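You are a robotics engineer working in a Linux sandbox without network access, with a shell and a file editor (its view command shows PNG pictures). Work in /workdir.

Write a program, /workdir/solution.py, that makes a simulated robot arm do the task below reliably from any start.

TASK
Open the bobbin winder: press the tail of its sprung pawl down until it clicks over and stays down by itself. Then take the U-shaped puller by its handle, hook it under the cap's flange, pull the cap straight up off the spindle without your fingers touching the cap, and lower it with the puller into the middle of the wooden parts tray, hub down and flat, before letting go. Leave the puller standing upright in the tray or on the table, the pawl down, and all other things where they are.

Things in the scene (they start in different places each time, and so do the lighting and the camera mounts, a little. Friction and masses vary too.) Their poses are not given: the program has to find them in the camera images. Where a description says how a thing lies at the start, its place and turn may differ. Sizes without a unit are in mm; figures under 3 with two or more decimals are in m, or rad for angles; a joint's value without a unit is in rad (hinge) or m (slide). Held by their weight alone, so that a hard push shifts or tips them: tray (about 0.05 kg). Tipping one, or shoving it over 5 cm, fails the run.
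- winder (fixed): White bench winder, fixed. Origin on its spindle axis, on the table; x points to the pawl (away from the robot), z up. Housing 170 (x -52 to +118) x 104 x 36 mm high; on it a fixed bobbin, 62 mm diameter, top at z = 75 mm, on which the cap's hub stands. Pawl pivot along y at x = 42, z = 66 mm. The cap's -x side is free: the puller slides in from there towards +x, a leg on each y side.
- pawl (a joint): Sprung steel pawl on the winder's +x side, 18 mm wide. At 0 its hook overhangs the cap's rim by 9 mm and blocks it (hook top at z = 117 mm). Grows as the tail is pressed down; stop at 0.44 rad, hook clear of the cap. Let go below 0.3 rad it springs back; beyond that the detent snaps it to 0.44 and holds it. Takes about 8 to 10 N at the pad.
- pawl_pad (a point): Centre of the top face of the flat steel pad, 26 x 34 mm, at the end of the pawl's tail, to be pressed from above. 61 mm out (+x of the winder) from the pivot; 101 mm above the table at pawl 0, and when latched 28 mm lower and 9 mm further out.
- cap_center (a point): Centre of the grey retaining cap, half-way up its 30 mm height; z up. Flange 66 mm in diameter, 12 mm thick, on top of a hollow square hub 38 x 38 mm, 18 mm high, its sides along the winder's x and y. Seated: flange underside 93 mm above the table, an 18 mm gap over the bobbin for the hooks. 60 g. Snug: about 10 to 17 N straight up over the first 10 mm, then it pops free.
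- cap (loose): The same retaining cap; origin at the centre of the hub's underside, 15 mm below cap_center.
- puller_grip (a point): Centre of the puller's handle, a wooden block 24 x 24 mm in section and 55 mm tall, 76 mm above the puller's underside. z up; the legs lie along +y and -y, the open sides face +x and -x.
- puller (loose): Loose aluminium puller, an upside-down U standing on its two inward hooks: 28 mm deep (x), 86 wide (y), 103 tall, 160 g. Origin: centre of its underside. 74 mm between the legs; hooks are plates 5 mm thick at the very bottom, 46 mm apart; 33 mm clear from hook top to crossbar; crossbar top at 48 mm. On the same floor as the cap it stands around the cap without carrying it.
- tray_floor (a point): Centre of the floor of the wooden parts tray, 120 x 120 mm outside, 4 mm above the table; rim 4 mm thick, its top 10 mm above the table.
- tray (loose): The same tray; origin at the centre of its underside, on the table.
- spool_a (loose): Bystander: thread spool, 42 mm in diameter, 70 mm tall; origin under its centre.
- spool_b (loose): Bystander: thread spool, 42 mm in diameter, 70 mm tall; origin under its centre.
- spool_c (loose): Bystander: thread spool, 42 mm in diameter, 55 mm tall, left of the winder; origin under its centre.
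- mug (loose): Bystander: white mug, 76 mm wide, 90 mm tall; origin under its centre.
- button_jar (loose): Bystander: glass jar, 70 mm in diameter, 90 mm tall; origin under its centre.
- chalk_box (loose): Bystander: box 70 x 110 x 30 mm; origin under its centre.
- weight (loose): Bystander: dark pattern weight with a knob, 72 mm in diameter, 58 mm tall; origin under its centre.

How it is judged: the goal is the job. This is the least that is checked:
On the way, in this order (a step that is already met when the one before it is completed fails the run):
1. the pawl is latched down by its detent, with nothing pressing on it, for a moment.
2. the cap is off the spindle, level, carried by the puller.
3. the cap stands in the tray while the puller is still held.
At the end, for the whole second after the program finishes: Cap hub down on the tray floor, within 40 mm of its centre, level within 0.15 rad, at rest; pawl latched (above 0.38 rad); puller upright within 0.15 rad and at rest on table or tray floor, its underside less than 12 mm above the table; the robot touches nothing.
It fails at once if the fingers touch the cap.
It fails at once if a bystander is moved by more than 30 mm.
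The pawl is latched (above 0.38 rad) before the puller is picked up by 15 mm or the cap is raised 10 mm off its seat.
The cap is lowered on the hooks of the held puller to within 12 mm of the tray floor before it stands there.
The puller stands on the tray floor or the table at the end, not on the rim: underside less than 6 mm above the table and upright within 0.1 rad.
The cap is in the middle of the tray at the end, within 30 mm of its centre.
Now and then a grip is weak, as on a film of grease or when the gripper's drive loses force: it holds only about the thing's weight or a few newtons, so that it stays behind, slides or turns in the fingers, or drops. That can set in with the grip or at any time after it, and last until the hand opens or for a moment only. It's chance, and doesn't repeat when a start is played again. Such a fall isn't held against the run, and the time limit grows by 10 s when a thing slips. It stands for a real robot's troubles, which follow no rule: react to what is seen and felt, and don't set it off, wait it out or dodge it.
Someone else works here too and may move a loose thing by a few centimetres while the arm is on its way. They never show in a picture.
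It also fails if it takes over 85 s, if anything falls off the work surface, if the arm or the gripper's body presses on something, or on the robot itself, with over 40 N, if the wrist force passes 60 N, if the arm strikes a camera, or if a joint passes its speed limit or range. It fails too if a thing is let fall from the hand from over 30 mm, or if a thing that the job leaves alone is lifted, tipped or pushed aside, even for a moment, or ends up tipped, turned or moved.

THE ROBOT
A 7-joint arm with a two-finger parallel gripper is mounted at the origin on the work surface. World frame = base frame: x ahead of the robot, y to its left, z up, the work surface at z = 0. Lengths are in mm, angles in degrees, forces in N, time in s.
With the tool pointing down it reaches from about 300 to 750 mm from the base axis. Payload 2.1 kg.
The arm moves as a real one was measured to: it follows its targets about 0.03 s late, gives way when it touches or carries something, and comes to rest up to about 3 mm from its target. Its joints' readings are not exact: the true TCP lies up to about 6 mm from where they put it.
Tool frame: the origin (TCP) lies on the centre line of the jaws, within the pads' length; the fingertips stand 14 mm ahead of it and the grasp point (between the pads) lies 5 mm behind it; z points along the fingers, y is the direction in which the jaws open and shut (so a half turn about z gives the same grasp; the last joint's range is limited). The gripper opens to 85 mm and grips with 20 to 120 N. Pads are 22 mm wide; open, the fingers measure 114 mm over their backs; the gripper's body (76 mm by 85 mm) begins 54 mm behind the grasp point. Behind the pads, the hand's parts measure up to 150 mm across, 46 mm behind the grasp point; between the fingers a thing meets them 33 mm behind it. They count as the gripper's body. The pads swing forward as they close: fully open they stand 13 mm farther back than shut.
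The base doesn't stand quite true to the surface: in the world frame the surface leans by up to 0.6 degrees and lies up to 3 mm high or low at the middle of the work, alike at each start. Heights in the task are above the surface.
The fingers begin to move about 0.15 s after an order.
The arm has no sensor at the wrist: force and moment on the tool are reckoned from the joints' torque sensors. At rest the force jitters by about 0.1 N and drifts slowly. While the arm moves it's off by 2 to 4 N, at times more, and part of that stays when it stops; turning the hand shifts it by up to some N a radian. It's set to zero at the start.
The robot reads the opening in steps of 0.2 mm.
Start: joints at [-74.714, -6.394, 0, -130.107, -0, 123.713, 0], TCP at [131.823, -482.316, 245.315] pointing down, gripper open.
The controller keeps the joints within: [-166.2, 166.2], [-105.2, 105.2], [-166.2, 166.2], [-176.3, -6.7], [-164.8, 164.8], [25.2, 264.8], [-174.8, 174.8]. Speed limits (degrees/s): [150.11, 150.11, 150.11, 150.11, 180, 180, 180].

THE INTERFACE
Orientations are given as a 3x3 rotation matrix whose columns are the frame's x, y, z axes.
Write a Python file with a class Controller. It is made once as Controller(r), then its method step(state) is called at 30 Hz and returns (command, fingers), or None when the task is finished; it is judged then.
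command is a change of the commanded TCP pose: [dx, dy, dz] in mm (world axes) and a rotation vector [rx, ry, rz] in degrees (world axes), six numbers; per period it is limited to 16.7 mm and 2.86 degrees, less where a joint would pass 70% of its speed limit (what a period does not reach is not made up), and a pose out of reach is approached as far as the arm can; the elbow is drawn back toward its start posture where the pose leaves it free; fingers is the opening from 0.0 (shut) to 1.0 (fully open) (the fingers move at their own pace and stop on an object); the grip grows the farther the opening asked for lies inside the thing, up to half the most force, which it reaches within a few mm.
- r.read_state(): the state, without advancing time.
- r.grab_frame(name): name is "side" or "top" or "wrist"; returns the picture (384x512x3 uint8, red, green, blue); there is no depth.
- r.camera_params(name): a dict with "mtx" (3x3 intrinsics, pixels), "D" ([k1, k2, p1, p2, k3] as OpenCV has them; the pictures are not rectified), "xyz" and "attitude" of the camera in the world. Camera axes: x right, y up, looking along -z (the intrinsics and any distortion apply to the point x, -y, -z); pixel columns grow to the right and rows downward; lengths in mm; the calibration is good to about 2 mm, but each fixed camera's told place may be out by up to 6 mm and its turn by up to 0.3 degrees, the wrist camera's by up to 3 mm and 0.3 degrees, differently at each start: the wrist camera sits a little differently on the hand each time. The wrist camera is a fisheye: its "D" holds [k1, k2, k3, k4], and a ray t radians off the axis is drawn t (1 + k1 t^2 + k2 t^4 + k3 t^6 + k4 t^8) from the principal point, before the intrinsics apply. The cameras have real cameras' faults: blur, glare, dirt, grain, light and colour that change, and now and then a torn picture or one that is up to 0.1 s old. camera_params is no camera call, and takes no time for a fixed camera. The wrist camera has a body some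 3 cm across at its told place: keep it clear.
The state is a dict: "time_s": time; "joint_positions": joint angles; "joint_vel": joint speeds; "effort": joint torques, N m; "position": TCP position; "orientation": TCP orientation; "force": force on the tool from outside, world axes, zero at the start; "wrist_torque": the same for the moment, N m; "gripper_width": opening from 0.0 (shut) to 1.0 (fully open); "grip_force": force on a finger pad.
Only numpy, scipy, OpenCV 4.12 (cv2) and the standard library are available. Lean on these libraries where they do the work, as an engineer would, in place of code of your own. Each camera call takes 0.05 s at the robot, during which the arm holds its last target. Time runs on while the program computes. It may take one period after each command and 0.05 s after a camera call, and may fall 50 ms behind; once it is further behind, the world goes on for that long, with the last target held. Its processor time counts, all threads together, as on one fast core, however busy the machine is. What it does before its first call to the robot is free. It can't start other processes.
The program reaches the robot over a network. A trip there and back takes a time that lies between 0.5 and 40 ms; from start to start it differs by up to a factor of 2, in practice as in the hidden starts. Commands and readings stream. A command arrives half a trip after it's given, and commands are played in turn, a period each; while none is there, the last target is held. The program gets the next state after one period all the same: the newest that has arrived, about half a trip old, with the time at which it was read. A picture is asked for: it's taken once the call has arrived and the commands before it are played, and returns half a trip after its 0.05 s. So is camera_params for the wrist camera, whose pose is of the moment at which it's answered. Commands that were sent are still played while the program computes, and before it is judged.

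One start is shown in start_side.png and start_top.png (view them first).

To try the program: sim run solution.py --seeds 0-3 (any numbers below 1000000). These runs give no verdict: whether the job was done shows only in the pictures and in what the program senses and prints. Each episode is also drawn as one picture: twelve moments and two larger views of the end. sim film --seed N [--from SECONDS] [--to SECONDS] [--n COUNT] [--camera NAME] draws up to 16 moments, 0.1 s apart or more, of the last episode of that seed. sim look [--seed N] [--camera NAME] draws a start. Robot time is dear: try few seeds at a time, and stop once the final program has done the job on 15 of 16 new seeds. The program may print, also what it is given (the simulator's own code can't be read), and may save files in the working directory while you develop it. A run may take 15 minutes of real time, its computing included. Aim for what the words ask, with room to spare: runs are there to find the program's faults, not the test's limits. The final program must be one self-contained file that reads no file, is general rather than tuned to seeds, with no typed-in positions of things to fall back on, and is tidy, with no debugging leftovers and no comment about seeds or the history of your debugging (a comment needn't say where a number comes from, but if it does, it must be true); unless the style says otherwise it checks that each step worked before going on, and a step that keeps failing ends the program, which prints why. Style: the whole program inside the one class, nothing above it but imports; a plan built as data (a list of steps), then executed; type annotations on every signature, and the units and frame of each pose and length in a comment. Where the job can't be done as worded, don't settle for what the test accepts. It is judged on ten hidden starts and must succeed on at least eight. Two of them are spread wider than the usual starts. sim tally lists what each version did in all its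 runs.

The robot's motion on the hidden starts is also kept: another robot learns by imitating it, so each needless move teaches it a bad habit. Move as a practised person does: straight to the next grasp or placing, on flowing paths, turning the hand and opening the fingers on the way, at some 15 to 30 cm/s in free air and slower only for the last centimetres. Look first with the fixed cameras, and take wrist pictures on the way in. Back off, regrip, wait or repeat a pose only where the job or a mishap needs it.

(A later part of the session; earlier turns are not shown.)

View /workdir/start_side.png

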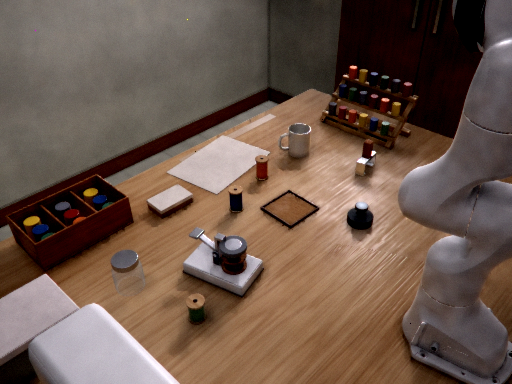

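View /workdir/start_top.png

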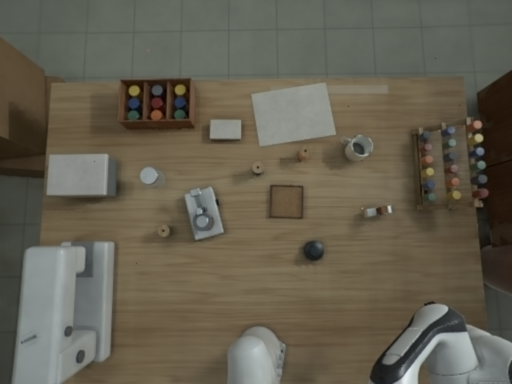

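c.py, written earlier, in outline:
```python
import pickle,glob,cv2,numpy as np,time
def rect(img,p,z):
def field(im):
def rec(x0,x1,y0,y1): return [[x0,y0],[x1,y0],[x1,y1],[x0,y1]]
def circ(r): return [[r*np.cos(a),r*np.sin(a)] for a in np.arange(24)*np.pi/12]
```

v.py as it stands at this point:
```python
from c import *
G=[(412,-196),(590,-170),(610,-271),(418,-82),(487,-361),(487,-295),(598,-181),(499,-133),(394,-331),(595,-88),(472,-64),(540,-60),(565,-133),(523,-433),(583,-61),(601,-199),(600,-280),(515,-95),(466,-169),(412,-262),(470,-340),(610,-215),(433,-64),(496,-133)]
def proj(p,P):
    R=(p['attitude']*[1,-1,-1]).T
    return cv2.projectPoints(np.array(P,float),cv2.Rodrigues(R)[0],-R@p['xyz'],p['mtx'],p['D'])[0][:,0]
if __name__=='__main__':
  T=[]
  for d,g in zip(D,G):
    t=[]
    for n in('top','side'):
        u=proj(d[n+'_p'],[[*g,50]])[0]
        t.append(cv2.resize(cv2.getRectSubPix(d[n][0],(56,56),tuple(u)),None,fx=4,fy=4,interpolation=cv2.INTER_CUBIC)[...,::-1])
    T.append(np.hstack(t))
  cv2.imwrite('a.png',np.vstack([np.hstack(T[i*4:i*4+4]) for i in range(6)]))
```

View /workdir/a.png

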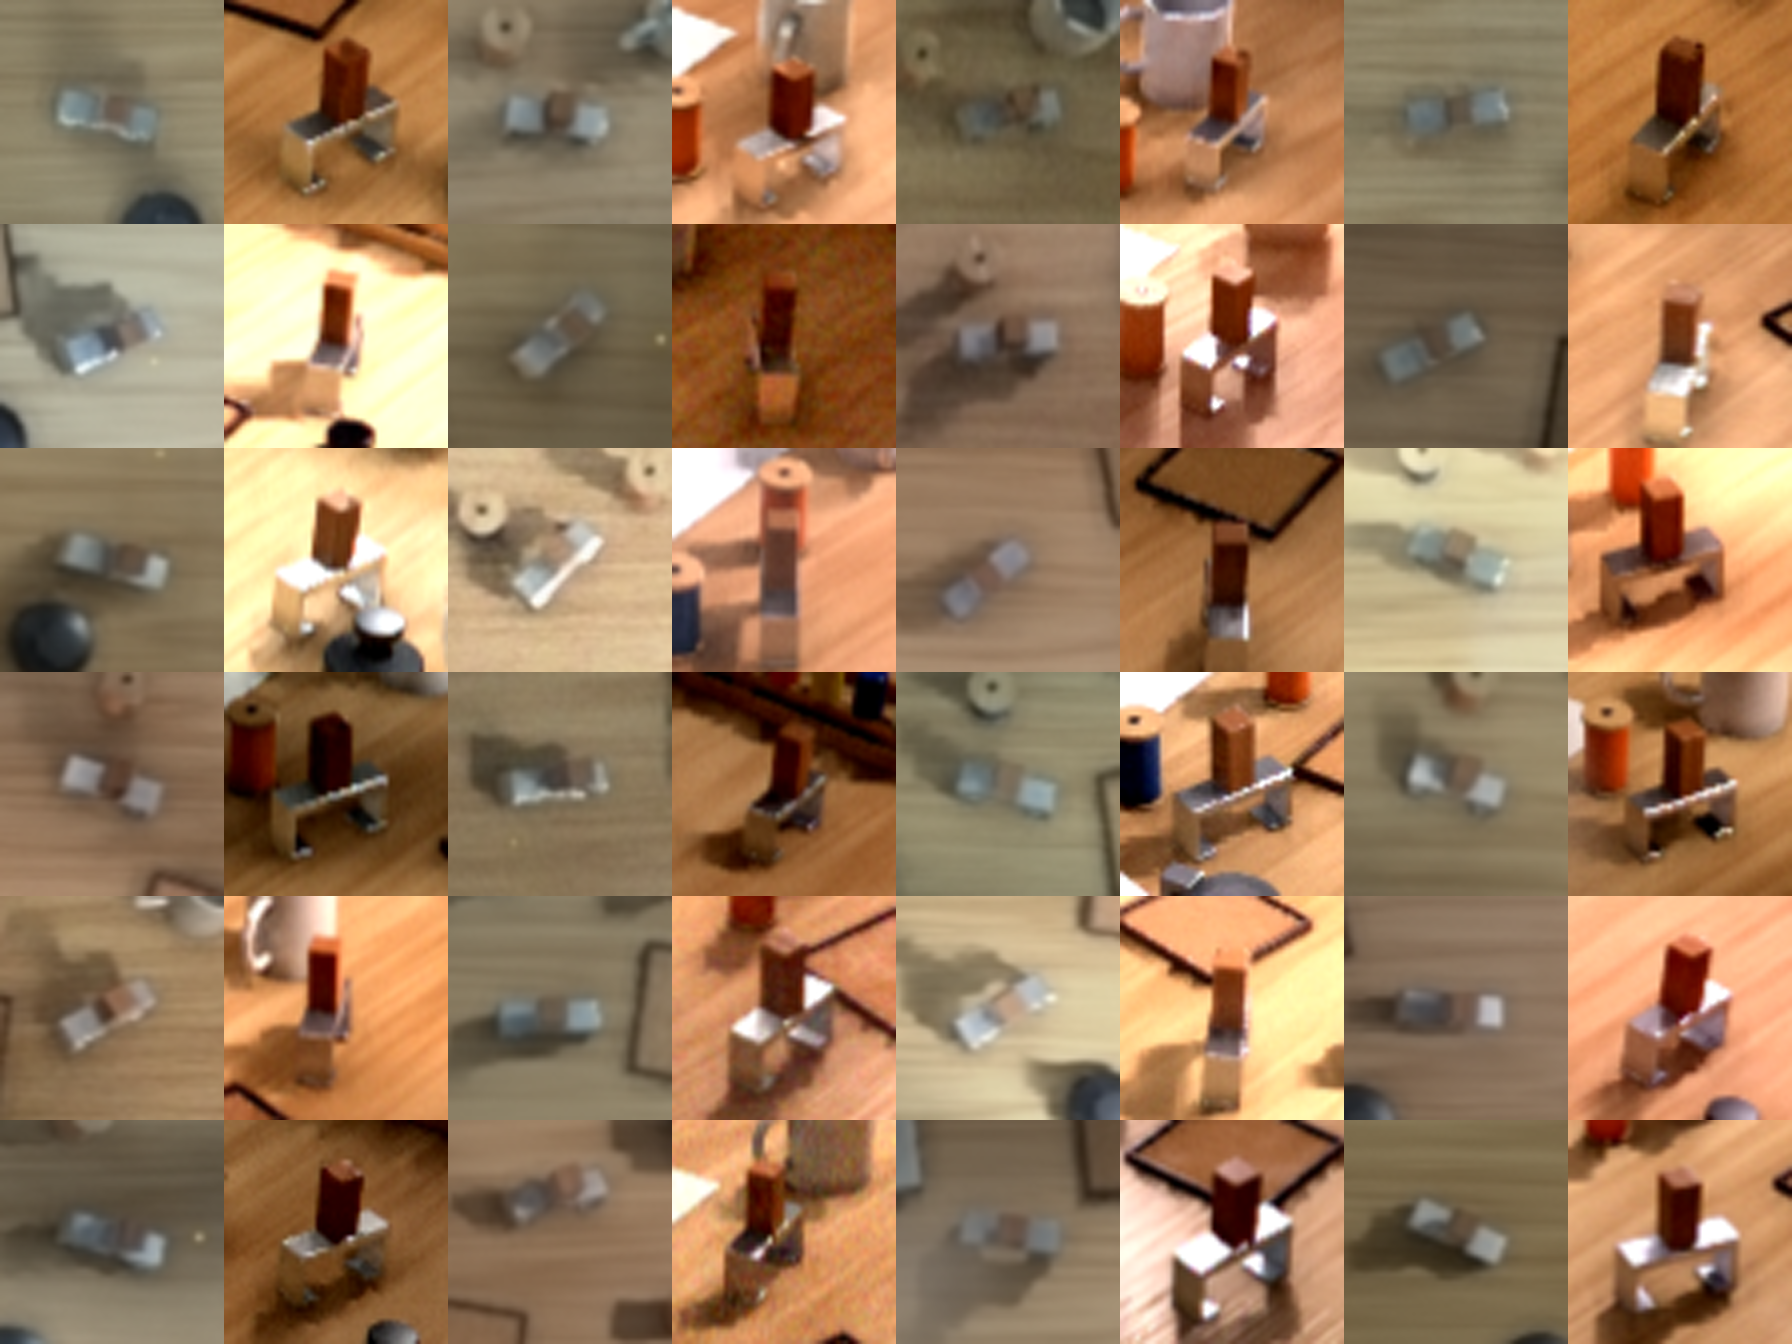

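```bash
cd /workdir; cat > c2.py <<'E'
from c import *
from v import G
def shift(m,xy):
    return cv2.warpAffine(m,np.array([[1,0,xy[1]/RES],[0,1,xy[0]/RES]]),m.shape[::-1],flags=cv2.INTER_LINEAR|cv2.WARP_INVERSE_MAP,borderMode=cv2.BORDER_REPLICATE)
def puller(d):
    L={n:np.log(d[n][0].astype('f4')+12) for n in('top','side')}
    cool=cv2.GaussianBlur(rect(L['top'][...,2]-L['top'][...,0],d['top_p'],48),(0,0),1.3)
    hc=cv2.GaussianBlur(rect(L['top'][...,2]-L['top'][...,0],d['top_p'],85),(0,0),1.0)
    yaws=np.arange(-90,90,10);S=[]
    for a in np.radians(yaws):
        R=np.array([[np.cos(a),-np.sin(a)],[np.sin(a),np.cos(a)]])
        at=lambda x,y:shift(cool,R@[x,y])
        s=[at(0,k*31)-np.sort([hc,at(25,k*31),at(-25,k*31),at(0,k*55)],0)[-2:].mean(0) for k in(1,-1)]
        S.append(np.minimum(*s)*.7+.15*(s[0]+s[1]))
    S=np.array(S);B=S.max(0)
    g=cv2.GaussianBlur(L['side'][...,1],(0,0),1)
    ray=-d['side_p']['xyz'][:2]+[500,-100];ray/=np.linalg.norm(ray);n=np.array([-ray[1],ray[0]])
    g=np.mean([rect(g,d['side_p'],z) for z in(62,75,88)],0)
    dark=cv2.dilate(np.minimum(shift(g,n*25),shift(g,-n*25))-g,np.ones((5,5)))
    res=[];T=B*np.clip(dark/.3,0.2,1)
    for _ in range(3):
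        i,j=np.unravel_index(T.argmax(),B.shape);res.append((int(X0+i*RES),int(Y0+j*RES),int(yaws[S[:,i,j].argmax()]),round(float(B[i,j]),2),round(float(dark[i,j]),2)))
        T[max(i-10,0):i+10,max(j-10,0):j+10]=-1
    return res
if __name__=='__main__':
  for i,d in enumerate(D):
    t=time.time();r=puller(d);print(i,np.hypot(r[0][0]-G[i][0],r[0][1]-G[i][1])<30,*r,round(time.time()-t,2))
E
python3 c2.py
```

```text
0 True (409, -193, -10, 0.29, 1.24) (433, -235, 70, 0.05, 0.49) (385, -163, 80, 0.05, 0.81) 0.16
1 True (586, -166, -10, 0.27, 1.56) (610, -199, 80, 0.04, 0.27) (421, 209, -50, 0.03, 0.46) 0.16
2 True (607, -277, 10, 0.29, 1.15) (583, -217, 30, 0.05, 0.81) (379, -196, 30, 0.04, 1.91) 0.16
3 True (421, -82, 10, 0.32, 1.82) (811, 299, 10, 0.08, 0.25) (448, -130, 50, 0.06, 0.39) 0.16
4 True (487, -367, 20, 0.17, 1.72) (619, 107, -90, 0.04, 0.39) (565, 125, 60, 0.03, 0.29) 0.16
5 True (493, -298, 40, 0.24, 1.54) (541, 203, 50, 0.06, 0.28) (625, 230, 70, 0.04, 0.33) 0.16
6 True (595, -181, 0, 0.33, 1.52) (619, -130, -50, 0.06, 0.45) (565, -133, 50, 0.05, 0.4) 0.16
7 True (490, -115, 30, 0.34, 1.04) (814, 302, 10, 0.08, 0.79) (520, -154, 60, 0.05, 0.29) 0.16
8 True (394, -337, -20, 0.32, 1.27) (367, -298, 70, 0.14, 0.86) (811, 299, 10, 0.09, 0.28) 0.16
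9 True (595, -88, 40, 0.28, 0.67) (328, -187, 30, 0.04, 0.52) (544, -46, 60, 0.04, 0.75) 0.16
10 True (454, -46, 40, 0.36, 1.49) (457, -10, -60, 0.06, 0.34) (418, -4, 40, 0.05, 1.15) 0.15
11 True (544, -61, -20, 0.23, 1.58) (574, -61, 30, 0.03, 1.32) (532, -10, 40, 0.02, 0.42) 0.15
12 True (565, -133, -20, 0.34, 1.75) (583, -79, -20, 0.06, 0.86) (550, -82, 40, 0.05, 0.26) 0.15
13 True (529, -436, 0, 0.21, 1.46) (553, -481, 60, 0.05, 0.29) (814, 308, 10, 0.05, 0.23) 0.15
14 True (580, -61, -10, 0.32, 1.17) (613, -67, -60, 0.07, 0.74) (592, -1, -10, 0.05, 0.43) 0.16
15 True (601, -199, -20, 0.27, 1.78) (634, -175, -90, 0.05, 0.62) (622, -238, 70, 0.05, 0.44) 0.15
16 True (598, -280, 30, 0.27, 2.25) (817, 296, 30, 0.08, 0.34) (637, -289, -50, 0.07, 1.28) 0.16
17 True (508, -88, 0, 0.35, 1.33) (475, -64, -80, 0.05, 0.31) (700, 137, 60, 0.06, 0.25) 0.15
18 True (466, -166, 30, 0.28, 0.48) (421, -127, 60, 0.05, 0.88) (658, 14, -10, 0.05, 0.85) 0.15
19 True (412, -262, -10, 0.29, 2.17) (424, -313, 40, 0.05, 0.42) (379, 359, 40, 0.04, 0.42) 0.15
20 True (463, -343, -20, 0.27, 2.07) (493, -340, 50, 0.05, 0.47) (790, 260, -60, 0.05, 0.44) 0.15
21 False (643, -217, 10, 0.27, 1.02) (817, 308, 0, 0.06, 0.36) (613, -163, 50, 0.05, 0.63) 0.15
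22 True (430, -67, -10, 0.23, 1.91) (454, -103, 70, 0.05, 0.3) (397, -94, -90, 0.05, 0.34) 0.15
23 True (496, -136, -20, 0.36, 2.14) (481, -91, 50, 0.05, 1.64) (619, -304, 60, 0.05, 0.25) 0.16
```

```bash
cd /workdir; (sed -e '/^D=/d' -e '/^if __name__/,$d' c.py; sed -e '/^from/d' -e '/^if __name__/,$d' c2.py) > ex.py; cat >> ex.py <<'E'
from scipy.spatial.transform import Rotation as Rot
def down(y): return Rot.from_euler('z',y,degrees=True)*Rot.from_euler('x',180,degrees=True)
class Controller:
    def __init__(s,r):
        s.r=r;s.g=s.run();s.log=[];s.pics=[];s.f=1.
    def step(s,st):
        s.st=st
        if not s.log: s.p=st['position'].copy();s.R=Rot.from_matrix(st['orientation'])
        s.log.append((st,s.p.copy()))
        c=next(s.g,None)
        if c is None:
            pickle.dump(dict(log=s.log,pics=s.pics,d=s.d,co=s.co),open('/workdir/data/e_%d.pkl'%time.time_ns(),'wb'));return None
        return c,s.f
    def pic(s,tag):
        im=s.r.grab_frame('wrist');a=s.r.read_state();p=s.r.camera_params('wrist');s.pics.append(dict(tag=tag,im=im,p=p,st=s.st,after=a,cmd=s.p.copy()))
    def move(s,p,y,v=220,n0=8,pics=()):
        p0=s.p.copy();R0=s.R;rv=(down(y)*R0.inv()).as_rotvec(degrees=True)
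        n=int(max(np.linalg.norm(p-p0)/v*30*1.5,np.linalg.norm(rv)/1.3,n0));u=0
        for i in range(1,n+1):
            w=(1-np.cos(np.pi*i/n))/2;d=(p-p0)*(w-u);r=rv*(w-u);u=w
            s.p=s.p+d;s.R=Rot.from_rotvec(r,degrees=True)*s.R
            yield np.r_[d,r]
            if any(i==int(k*n) for k in pics): s.pic('mv')
    def wait(s,n):
        for _ in range(n): yield np.zeros(6)
    def run(s):
        d=s.d={}
        for n in('top','side'): d[n]=[s.r.grab_frame(n)];d[n+'_p']=s.r.camera_params(n)
        s.pic('start')
        w=search(d,'winder')[0];pu=puller(d)[0];t=search(d,'tray')[0];s.co=(w,pu,t);print(s.co)
        a=np.radians(w[2]);ex=np.array([np.cos(a),np.sin(a),0]);W=np.array([w[0],w[1],0.]);Z=np.array([0,0,1.])
        s.f=0
        yield from s.move(W+ex*106+Z*165,w[2],pics=(.6,.75,.9));yield from s.wait(6);s.pic('abovepad')
        yield from s.move(W+ex*106+Z*128,w[2]);yield from s.wait(6);s.pic('nearpad')
        yield from s.move(W+ex*112+Z*88,w[2],v=40);yield from s.wait(6);s.pic('pressed')
        yield from s.move(W+ex*108+Z*170,w[2]);yield from s.wait(6);s.pic('latched')
        s.f=.65;P=np.array([pu[0],pu[1],0.])
        yield from s.move(P+Z*170,pu[2],pics=(.6,.8));yield from s.wait(6);s.pic('pu170')
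        yield from s.move(P+Z*130,pu[2]);yield from s.wait(6);s.pic('pu130')
        yield from s.move(P+Z*76,pu[2],v=80);yield from s.wait(6);s.pic('pu76')
        s.f=0;yield from s.wait(25);s.pic('held')
        yield from s.move(P+Z*200,pu[2]);yield from s.wait(6);s.pic('lifted')
        yield from s.move(W-ex*75+Z*200,w[2]);
        yield from s.move(W-ex*65+Z*158,w[2]);yield from s.wait(6);s.pic('pre')
        d['side2']=s.r.grab_frame('side');d['top2']=s.r.grab_frame('top')
E
time sim run ex.py --seeds 2-4; ls pics
```

```text
seed 2: ran (22.6 s, 0.86 s of it while the program computed)
  peaks (forces smoothed over 0.04 s; joint_speed as a share of its limit): {'wrist_N': 7.44, 'joint_speed': 0.32}; upsets: ['puller was moved 19 mm at 11.7 s']
  printed:
    ((np.float64(412.0), np.float64(197.0), -18, 0.52), (607, -277, 10, 0.29, 1.16), (np.float64(568.0), np.float64(-34.0), 0, 0.73))
seed 3: stopped at 13.36 s: the force at the wrist passed 60 N (13.36 s, 0.87 s of it while the program computed)
  peaks (forces smoothed over 0.04 s; joint_speed as a share of its limit): {'wrist_N': 60.5, 'joint_speed': 0.26}; upsets: ['puller was moved 25 mm at 3.2 s']
  printed:
    ((np.float64(481.0), np.float64(131.0), 0, 0.54), (421, -82, 10, 0.32, 1.83), (np.float64(565.0), np.float64(-352.0), -5, 0.79))
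seed 4: ran (24.05 s, 0.86 s of it while the program computed)
  peaks (forces smoothed over 0.04 s; joint_speed as a share of its limit): {'wrist_N': 14.55, 'joint_speed': 0.28}
  printed:
    ((np.float64(559.0), np.float64(239.0), -18, 0.42), (493, -298, 40, 0.24, 1.63), (np.float64(439.0), np.float64(-118.0), 15, 0.63))
seed 2 drawn, picture: /workdir/pics/film_27_2.png
seed 3 drawn, picture: /workdir/pics/film_27_3.png
seed 4 drawn, picture: /workdir/pics/film_27_4.png
3 run
film_27_2.png
film_27_3.png
film_27_4.png
look_1.png
look_2.png

real	0m24.375s
user	0m0.025s
sys	0m0.000s
```

```bash
cd /workdir; cat > v2.py <<'E'
import pickle,glob,cv2,numpy as np
np.set_printoptions(precision=1,suppress=True,linewidth=150)
for k,f in enumerate(sorted(glob.glob('data/e_*'))):
    e=pickle.load(open(f,'rb'));print(e['co'])
    for p in e['pics']: print(p['tag'],round(p['st']['time_s'],3),round(p['after']['time_s'],3),p['cmd'],p['st']['position'],p['after']['position'],p['st']['force'],round(p['st']['gripper_width']*85,1),round(p['st']['grip_force']), p['st']['orientation'].T@(p['p']['xyz']-p['st']['position']))
    ims=[cv2.resize(p['im'][60:300,96:416,::-1],None,fx=2,fy=2,interpolation=cv2.INTER_CUBIC) for p in e['pics'] if p['tag'] in('abovepad','pressed','latched','pu170','pu130','pu76','held','lifted','pre')]
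    cv2.imwrite('w%d.png'%k,np.vstack([np.hstack(ims[i*3:i*3+3]) for i in range(3)]))
    if k==0:
        for s,c in e['log']:
            if 6<s['time_s']<9.3: print(round(s['time_s'],2),c,s['position'],s['force'])
E
python3 v2.py
```

View /workdir/w0.png

View /workdir/w1.png

View /workdir/pics/film_27_4.png

```text
((np.float64(412.0), np.float64(197.0), -18, 0.52), (607, -277, 10, 0.29, 1.16), (np.float64(568.0), np.float64(-34.0), 0, 0.73))
start 0.0 0.158 [ 131.7 -481.7  244.6] [ 131.7 -481.7  244.6] [ 131.6 -481.7  244.6] [0. 0. 0.] 85.0 0 [ -70.8   12.  -128.7]
mv 4.083 4.142 [379.6 -61.4 192.8] [375.2 -67.2 194. ] [380.3 -58.1 192.8] [ 0.7 -0.4  0.5] 0.0 0 [ -72.1    2.3 -127.5]
mv 4.908 4.967 [455.6  67.3 176.9] [451.8  63.4 177.7] [455.7  69.6 176.7] [ 0.3  0.2 -0.2] 0.0 0 [ -69.9    5.  -127.8]
mv 5.733 5.783 [502.8 147.2 167.1] [500.8 145.4 167.3] [502.5 147.8 166.9] [0.  0.1 0.6] 0.0 0 [ -69.8    9.  -128.3]
abovepad 6.525 6.575 [512.8 164.2 165. ] [512.6 162.9 164.8] [512.6 162.8 164.8] [-0.   0.6 -0.1] 0.0 0 [ -70.7   12.1 -128.7]
nearpad 7.042 7.1 [512.8 164.2 128. ] [514.5 163.  127.6] [513.8 163.2 131.4] [0.1 1.3 1.2] 0.0 0 [ -71.6   11.8 -132.6]
pressed 8.8 8.858 [518.5 162.4  88. ] [518.  160.8  90. ] [517.9 160.8  90. ] [-2.6 -0.   6.7] 0.0 3 [ -70.8   12.  -128.7]
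latched 9.592 9.642 [514.7 163.6 170. ] [514.6 161.9 168.3] [514.9 162.  168.5] [-0.8  0.7  0.1] 0.0 0 [ -70.7   11.8 -128.9]
mv 11.483 11.533 [ 574.8 -123.3  170. ] [ 572.5 -119.9  170. ] [ 574.4 -128.9  169.9] [-0.3  1.1 -0.2] 55.2 0 [ -68.8   21.5 -128.6]
mv 12.133 12.192 [ 597.6 -232.2  170. ] [ 596.  -229.7  170.1] [ 597.  -237.   169.9] [-0.2  2.7 -1. ] 55.2 0 [ -70.6   19.7 -128.5]
pu170 13.025 13.083 [ 607. -277.  170.] [ 607.1 -277.6  170. ] [ 607.2 -277.4  169.9] [-1.1  1.5  0.1] 55.2 0 [ -70.7   11.9 -128.7]
pu130 13.55 13.6 [ 607. -277.  130.] [ 609.  -278.4  128.9] [ 608.1 -278.1  133.7] [-1.   1.5  0.8] 55.2 0 [ -71.6   11.7 -134.1]
pu76 14.808 14.858 [ 607. -277.   76.] [ 607.  -277.8   75.7] [ 607.  -277.8   75.7] [-0.   2.3  0.3] 55.2 0 [ -70.8   12.  -128.7]
held 15.692 15.75 [ 607. -277.   76.] [ 607.3 -277.8   76.1] [ 607.3 -277.8   76.1] [-0.5  2.9  1.6] 22.8 59 [ -70.8   12.  -128.7]
lifted 16.783 16.842 [ 607. -277.  200.] [ 606.4 -277.4  198.2] [ 606.7 -277.5  198.2] [-0.6  1.2 -2.6] 22.8 59 [ -70.7   12.1 -128.6]
pre 21.142 21.192 [350.2 217.1 158. ] [352.2 216.6 156. ] [350.8 217.1 160.2] [ 0.8  1.9 -1.1] 22.8 59 [ -72.6   11.8 -132.9]
6.03 [509.6 158.8 165.7] [508.1 157.2 166.3] [-0.1  1.4  0.6]
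6.06 [510.3 160.  165.5] [508.8 159.1 165.9] [-0.2  1.6  0.3]
6.09 [510.9 161.  165.4] [509.6 160.5 165.6] [-0.1  2.1  0.2]
6.12 [511.4 161.8 165.3] [510.3 161.5 165.3] [-0.1  1.8  0.3]
6.16 [511.8 162.6 165.2] [510.9 162.1 165.1] [0.  1.6 0.3]
6.19 [512.2 163.2 165.1] [511.4 162.5 165. ] [-0.   1.4  0.2]
6.22 [512.5 163.6 165.1] [511.9 162.6 165. ] [0.2 1.2 0.4]
6.26 [512.7 164.  165. ] [512.2 162.8 165. ] [0.4 0.9 0.2]
6.29 [512.8 164.2 165. ] [512.4 163.  165.1] [0.5 0.8 0.2]
6.33 [512.8 164.2 165. ] [512.5 163.2 165.1] [0.6 0.7 0.1]
6.36 [512.8 164.2 165. ] [512.5 163.3 165.1] [0.4 0.7 0.1]
6.39 [512.8 164.2 165. ] [512.5 163.4 165.1] [0.4 0.8 0. ]
6.42 [512.8 164.2 165. ] [512.5 163.4 165. ] [ 0.4  0.8 -0. ]
6.46 [512.8 164.2 165. ] [512.5 163.3 165. ] [0.1 0.9 0. ]
6.49 [512.8 164.2 165. ] [512.5 163.1 164.9] [ 0.1  0.7 -0.1]
6.53 [512.8 164.2 165. ] [512.6 162.9 164.8] [-0.   0.6 -0.1]
6.61 [512.8 164.2 163.6] [512.6 162.7 164.7] [-0.1  0.8  0.2]
6.64 [512.8 164.2 159.6] [512.5 162.7 164.2] [-0.   1.   1.7]
6.67 [512.8 164.2 153.6] [512.1 162.7 162.6] [0.3 0.8 2.8]
6.71 [512.8 164.2 146.5] [511.6 162.9 159. ] [1.  0.6 3. ]
6.74 [512.8 164.2 139.4] [511.2 163.1 153.2] [1.4 1.4 3.3]
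6.78 [512.8 164.2 133.4] [510.9 163.2 145.4] [1.  0.9 2.1]
6.81 [512.8 164.2 129.4] [510.8 163.3 136.4] [1.1 1.1 0.7]
6.84 [512.8 164.2 128. ] [510.8 163.4 127.9] [ 0.3  1.  -1.9]
6.88 [512.8 164.2 128. ] [511.1 163.5 121.5] [ 0.1  1.7 -3.2]
6.91 [512.8 164.2 128. ] [511.8 163.4 118. ] [-1.   0.8 -0.1]
6.94 [512.8 164.2 128. ] [512.4 163.2 118. ] [-3.   2.1 -0.2]
6.97 [512.8 164.2 128. ] [513.2 163.1 120.4] [-0.6  1.1 -2. ]
7.01 [512.8 164.2 128. ] [514.1 163.  124. ] [0.3 0.7 0.4]
7.04 [512.8 164.2 128. ] [514.5 163.  127.6] [0.1 1.3 1.2]
7.13 [512.8 164.2 128. ] [513.1 163.4 131.8] [-0.6  1.1  1.3]
7.17 [512.8 164.2 127.8] [512.7 163.5 131.2] [-0.2  1.4  0.9]
7.2 [512.9 164.2 127.6] [512.2 163.3 130. ] [-1.3  1.5  0.6]
7.23 [512.9 164.2 127.2] [512.  162.9 128.7] [-1.4  1.1  0.2]
7.27 [513.  164.2 126.8] [512.2 162.6 127.5] [-1.5  1.2  0.3]
7.3 [513.1 164.2 126.3] [512.5 162.4 126.6] [-1.   1.   0.4]
7.33 [513.1 164.1 125.7] [512.8 162.3 125.9] [-1.2  1.3  0.1]
7.37 [513.2 164.1 125. ] [513.  162.2 125.5] [-1.1  1.7  0.4]
7.4 [513.4 164.1 124.2] [513.1 162.2 125.1] [-1.1  1.7  0.6]
7.43 [513.5 164.  123.3] [513.1 162.3 124.7] [-1.   1.6  0.8]
7.47 [513.6 164.  122.4] [513.1 162.4 124.2] [-1.2  1.8  0.7]
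7.5 [513.8 163.9 121.4] [513.1 162.5 123.5] [-1.4  1.8  0.7]
7.53 [513.9 163.9 120.3] [513.2 162.5 122.6] [-1.1  1.4  0.8]
7.57 [514.1 163.8 119.2] [513.3 162.5 121.5] [-1.6  1.6  0.9]
7.6 [514.2 163.8 118. ] [513.5 162.5 120.2] [-1.   1.5  0.9]
7.63 [514.4 163.7 116.8] [513.7 162.4 118.8] [-1.2  1.3  0.5]
7.67 [514.6 163.7 115.5] [514.  162.3 117.5] [-1.3  0.8  4.7]
7.7 [514.8 163.6 114.2] [514.4 162.1 116.6] [-1.8  1.1  4.5]
7.73 [515.  163.5 112.8] [514.7 162.  116. ] [-1.7  1.1  4.9]
7.77 [515.2 163.5 111.5] [514.9 162.  115.5] [-1.3  0.7  5.5]
7.8 [515.4 163.4 110.1] [515.1 161.9 114.8] [-1.   1.   5.4]
7.83 [515.6 163.3 108.7] [515.5 161.8 114. ] [-0.3  0.5  5.9]
7.87 [515.8 163.3 107.3] [515.9 161.7 112.9] [0.2 0.3 5.8]
7.9 [516.  163.2 105.9] [516.5 161.5 111.5] [0.6 0.1 5.5]
7.93 [516.2 163.2 104.5] [517.1 161.3 110. ] [ 1.6 -0.3  5.4]
7.97 [516.4 163.1 103.2] [517.7 161.1 108.3] [ 2.4 -0.5  5.1]
8.0 [516.5 163.  101.8] [518.3 161.  106.5] [ 3.2 -0.6  4.6]
8.03 [516.7 163.  100.5] [518.9 160.8 104.8] [ 3.9 -0.4  3.8]
8.07 [516.9 162.9  99.2] [519.4 160.7 103.1] [4.3 0.2 3.8]
8.1 [517.1 162.9  98. ] [519.8 160.6 101.5] [3.8 0.1 3.4]
8.13 [517.3 162.8  96.8] [519.7 160.5  99.8] [2.1 0.6 2.4]
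8.17 [517.4 162.7  95.7] [518.8 160.6  98. ] [0.3 0.4 0.7]
8.2 [517.6 162.7  94.6] [517.6 160.9  96.1] [ 0.1  1.1 -0. ]
8.23 [517.7 162.7  93.6] [516.7 161.3  94.3] [-0.8  1.3 -0.2]
8.27 [517.9 162.6  92.7] [516.5 161.7  93.1] [-1.   1.3 -0.3]
8.3 [518.  162.6  91.8] [516.8 161.9  92.2] [-0.4  1.8 -0.1]
8.33 [518.1 162.5  91. ] [517.2 161.8  91.6] [-0.2  1.4 -0. ]
8.37 [518.2 162.5  90.3] [517.6 161.5  91.1] [-0.4  1.4  0.2]
8.4 [518.3 162.5  89.7] [517.8 161.1  90.7] [-0.2  1.2  0.3]
8.43 [518.3 162.4  89.2] [517.8 160.6  90.2] [-0.2  1.9  2.5]
8.47 [518.4 162.4  88.8] [517.9 160.7  90.1] [-1.3  0.7  4.5]
8.5 [518.5 162.4  88.4] [517.9 160.7  90.1] [-1.4  0.2  4.5]
8.53 [518.5 162.4  88.2] [517.9 160.7  90.1] [-1.7  0.6  5.2]
8.57 [518.5 162.4  88. ] [517.9 160.8  90. ] [-1.6  0.1  5.6]
8.6 [518.5 162.4  88. ] [517.9 160.7  90. ] [-2.   0.3  5.9]
8.63 [518.5 162.4  88. ] [517.9 160.8  90. ] [-2.2  0.   6.3]
8.67 [518.5 162.4  88. ] [518.  160.7  90. ] [-2.4  0.1  6.5]
8.7 [518.5 162.4  88. ] [518.  160.8  90. ] [-2.6  0.   6.8]
8.73 [518.5 162.4  88. ] [518.  160.7  90. ] [-2.7  0.   6.9]
8.77 [518.5 162.4  88. ] [518.  160.8  90. ] [-2.8 -0.   6.8]
8.8 [518.5 162.4  88. ] [518.  160.8  90. ] [-2.6 -0.   6.7]
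8.89 [518.5 162.4  88.8] [518.  160.8  90. ] [-2.2  0.   5.5]
8.93 [518.4 162.4  91.1] [518.1 160.8  90.3] [-0.   0.6  0.5]
8.96 [518.2 162.5  94.9] [518.4 160.9  90.8] [ 0.2  1.  -1.7]
8.99 [518.  162.6 100. ] [518.9 161.2  92.3] [ 0.3  1.1 -2.2]
9.03 [517.7 162.7 106.2] [519.3 161.4  95.3] [-0.   0.4 -3.7]
9.06 [517.3 162.8 113.3] [519.6 161.7 100.3] [ 0.3  1.2 -3.8]
9.09 [517.  162.9 121. ] [519.7 161.9 107.4] [ 0.3  1.6 -3.2]
9.12 [516.6 163.  129. ] [519.6 162.  116.5] [ 0.6  0.1 -3.1]
9.16 [516.2 163.1 137. ] [519.3 162.1 126.8] [ 0.4 -0.3 -1.9]
9.19 [515.9 163.2 144.7] [518.7 162.2 137.5] [ 0.2  0.4 -0.8]
9.22 [515.6 163.4 151.8] [517.9 162.3 147.9] [ 0.3  0.5 -0.2]
9.26 [515.3 163.4 158. ] [516.9 162.4 157.2] [0.4 0.9 0.4]
9.29 [515.  163.5 163.1] [515.9 162.5 164.7] [0.1 0.7 1.8]
((np.float64(559.0), np.float64(239.0), -18, 0.42), (493, -298, 40, 0.24, 1.63), (np.float64(439.0), np.float64(-118.0), 15, 0.63))
start 0.0 0.167 [ 131.6 -481.7  244.6] [ 131.6 -481.7  244.6] [ 131.6 -481.7  244.6] [0. 0. 0.] 85.0 0 [ -70.8   12.  -128.7]
mv 4.558 4.625 [473.8 -36.1 193. ] [467.5 -41.8 194. ] [474.8 -32.2 192.7] [ 2.2 -0.4 -0.2] 0.0 0 [ -70.8    0.5 -127.4]
mv 5.525 5.592 [580.8 103.3 176.9] [576.   98.7 177.2] [581.4 106.1 176.2] [ 3.1 -1.8  0. ] 0.0 0 [ -69.1    3.4 -127.8]
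mv 6.492 6.55 [646.6 189.  167. ] [644.1 186.3 166.9] [646.4 189.1 166.6] [ 3.4 -1.7  0.3] 0.0 0 [ -69.6    8.7 -128.4]
abovepad 7.35 7.408 [659.8 206.2 165. ] [659.6 205.  164.4] [659.7 204.9 164.4] [ 4.8 -1.6  0.4] 0.0 0 [ -70.7   12.  -128.7]
nearpad 7.875 7.933 [659.8 206.2 128. ] [660.6 205.2 127.9] [660.4 205.4 132. ] [ 5.4 -0.1  0. ] 0.0 0 [ -71.3   11.8 -132.7]
pressed 9.642 9.7 [665.5 204.4  88. ] [663.9 203.3  95.1] [663.9 203.4  95. ] [-0.8 -1.7 14.2] -0.0 7 [ -70.8   12.  -128.7]
latched 10.442 10.5 [661.7 205.6 170. ] [661.7 204.  167. ] [662.  204.2 167.3] [ 3.  -1.2 -0.3] 0.0 0 [ -70.7   11.8 -128.9]
mv 12.642 12.7 [ 553.2 -118.4  170. ] [ 556.  -113.7  169.8] [ 552.4 -124.3  169.9] [6.2 1.  0.9] 55.2 0 [ -77.6   21.9 -128.6]
mv 13.442 13.5 [ 509.7 -248.2  170. ] [ 509.8 -246.3  170.8] [ 507.8 -252.8  170.4] [6.3 1.2 0. ] 55.2 0 [ -76.5   17.3 -128.3]
pu170 14.442 14.5 [ 493. -298.  170.] [ 493.3 -298.4  170.2] [ 493.2 -298.6  170.2] [ 7.5  1.6 -0.1] 55.2 0 [ -71.1   12.1 -128.7]
pu130 14.975 15.033 [ 493. -298.  130.] [ 494.9 -300.2  128.1] [ 494.2 -299.7  133.5] [ 8.2 -0.3  0.1] 55.2 0 [ -71.2   11.2 -134.6]
pu76 16.242 16.3 [ 493. -298.   76.] [ 493.2 -298.9   75.9] [ 493.2 -298.8   75.9] [6.  0.8 0.6] 55.2 0 [ -70.8   12.  -128.7]
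held 17.142 17.208 [ 493. -298.   76.] [ 493.6 -298.9   76.3] [ 493.6 -298.9   76.3] [5.9 0.7 2.1] 23.2 59 [ -70.8   12.  -128.7]
lifted 18.242 18.308 [ 493. -298.  200.] [ 492.7 -298.2  198.8] [ 493.  -298.4  198.7] [ 7.  -0.2 -1.9] 23.2 59 [ -70.7   12.2 -128.7]
pre 22.575 22.642 [497.2 259.1 158. ] [499.2 258.3 154.2] [497.5 258.7 161.2] [ 4.4 -1.  -1.5] 23.2 59 [ -72.8   11.8 -135.6]
```

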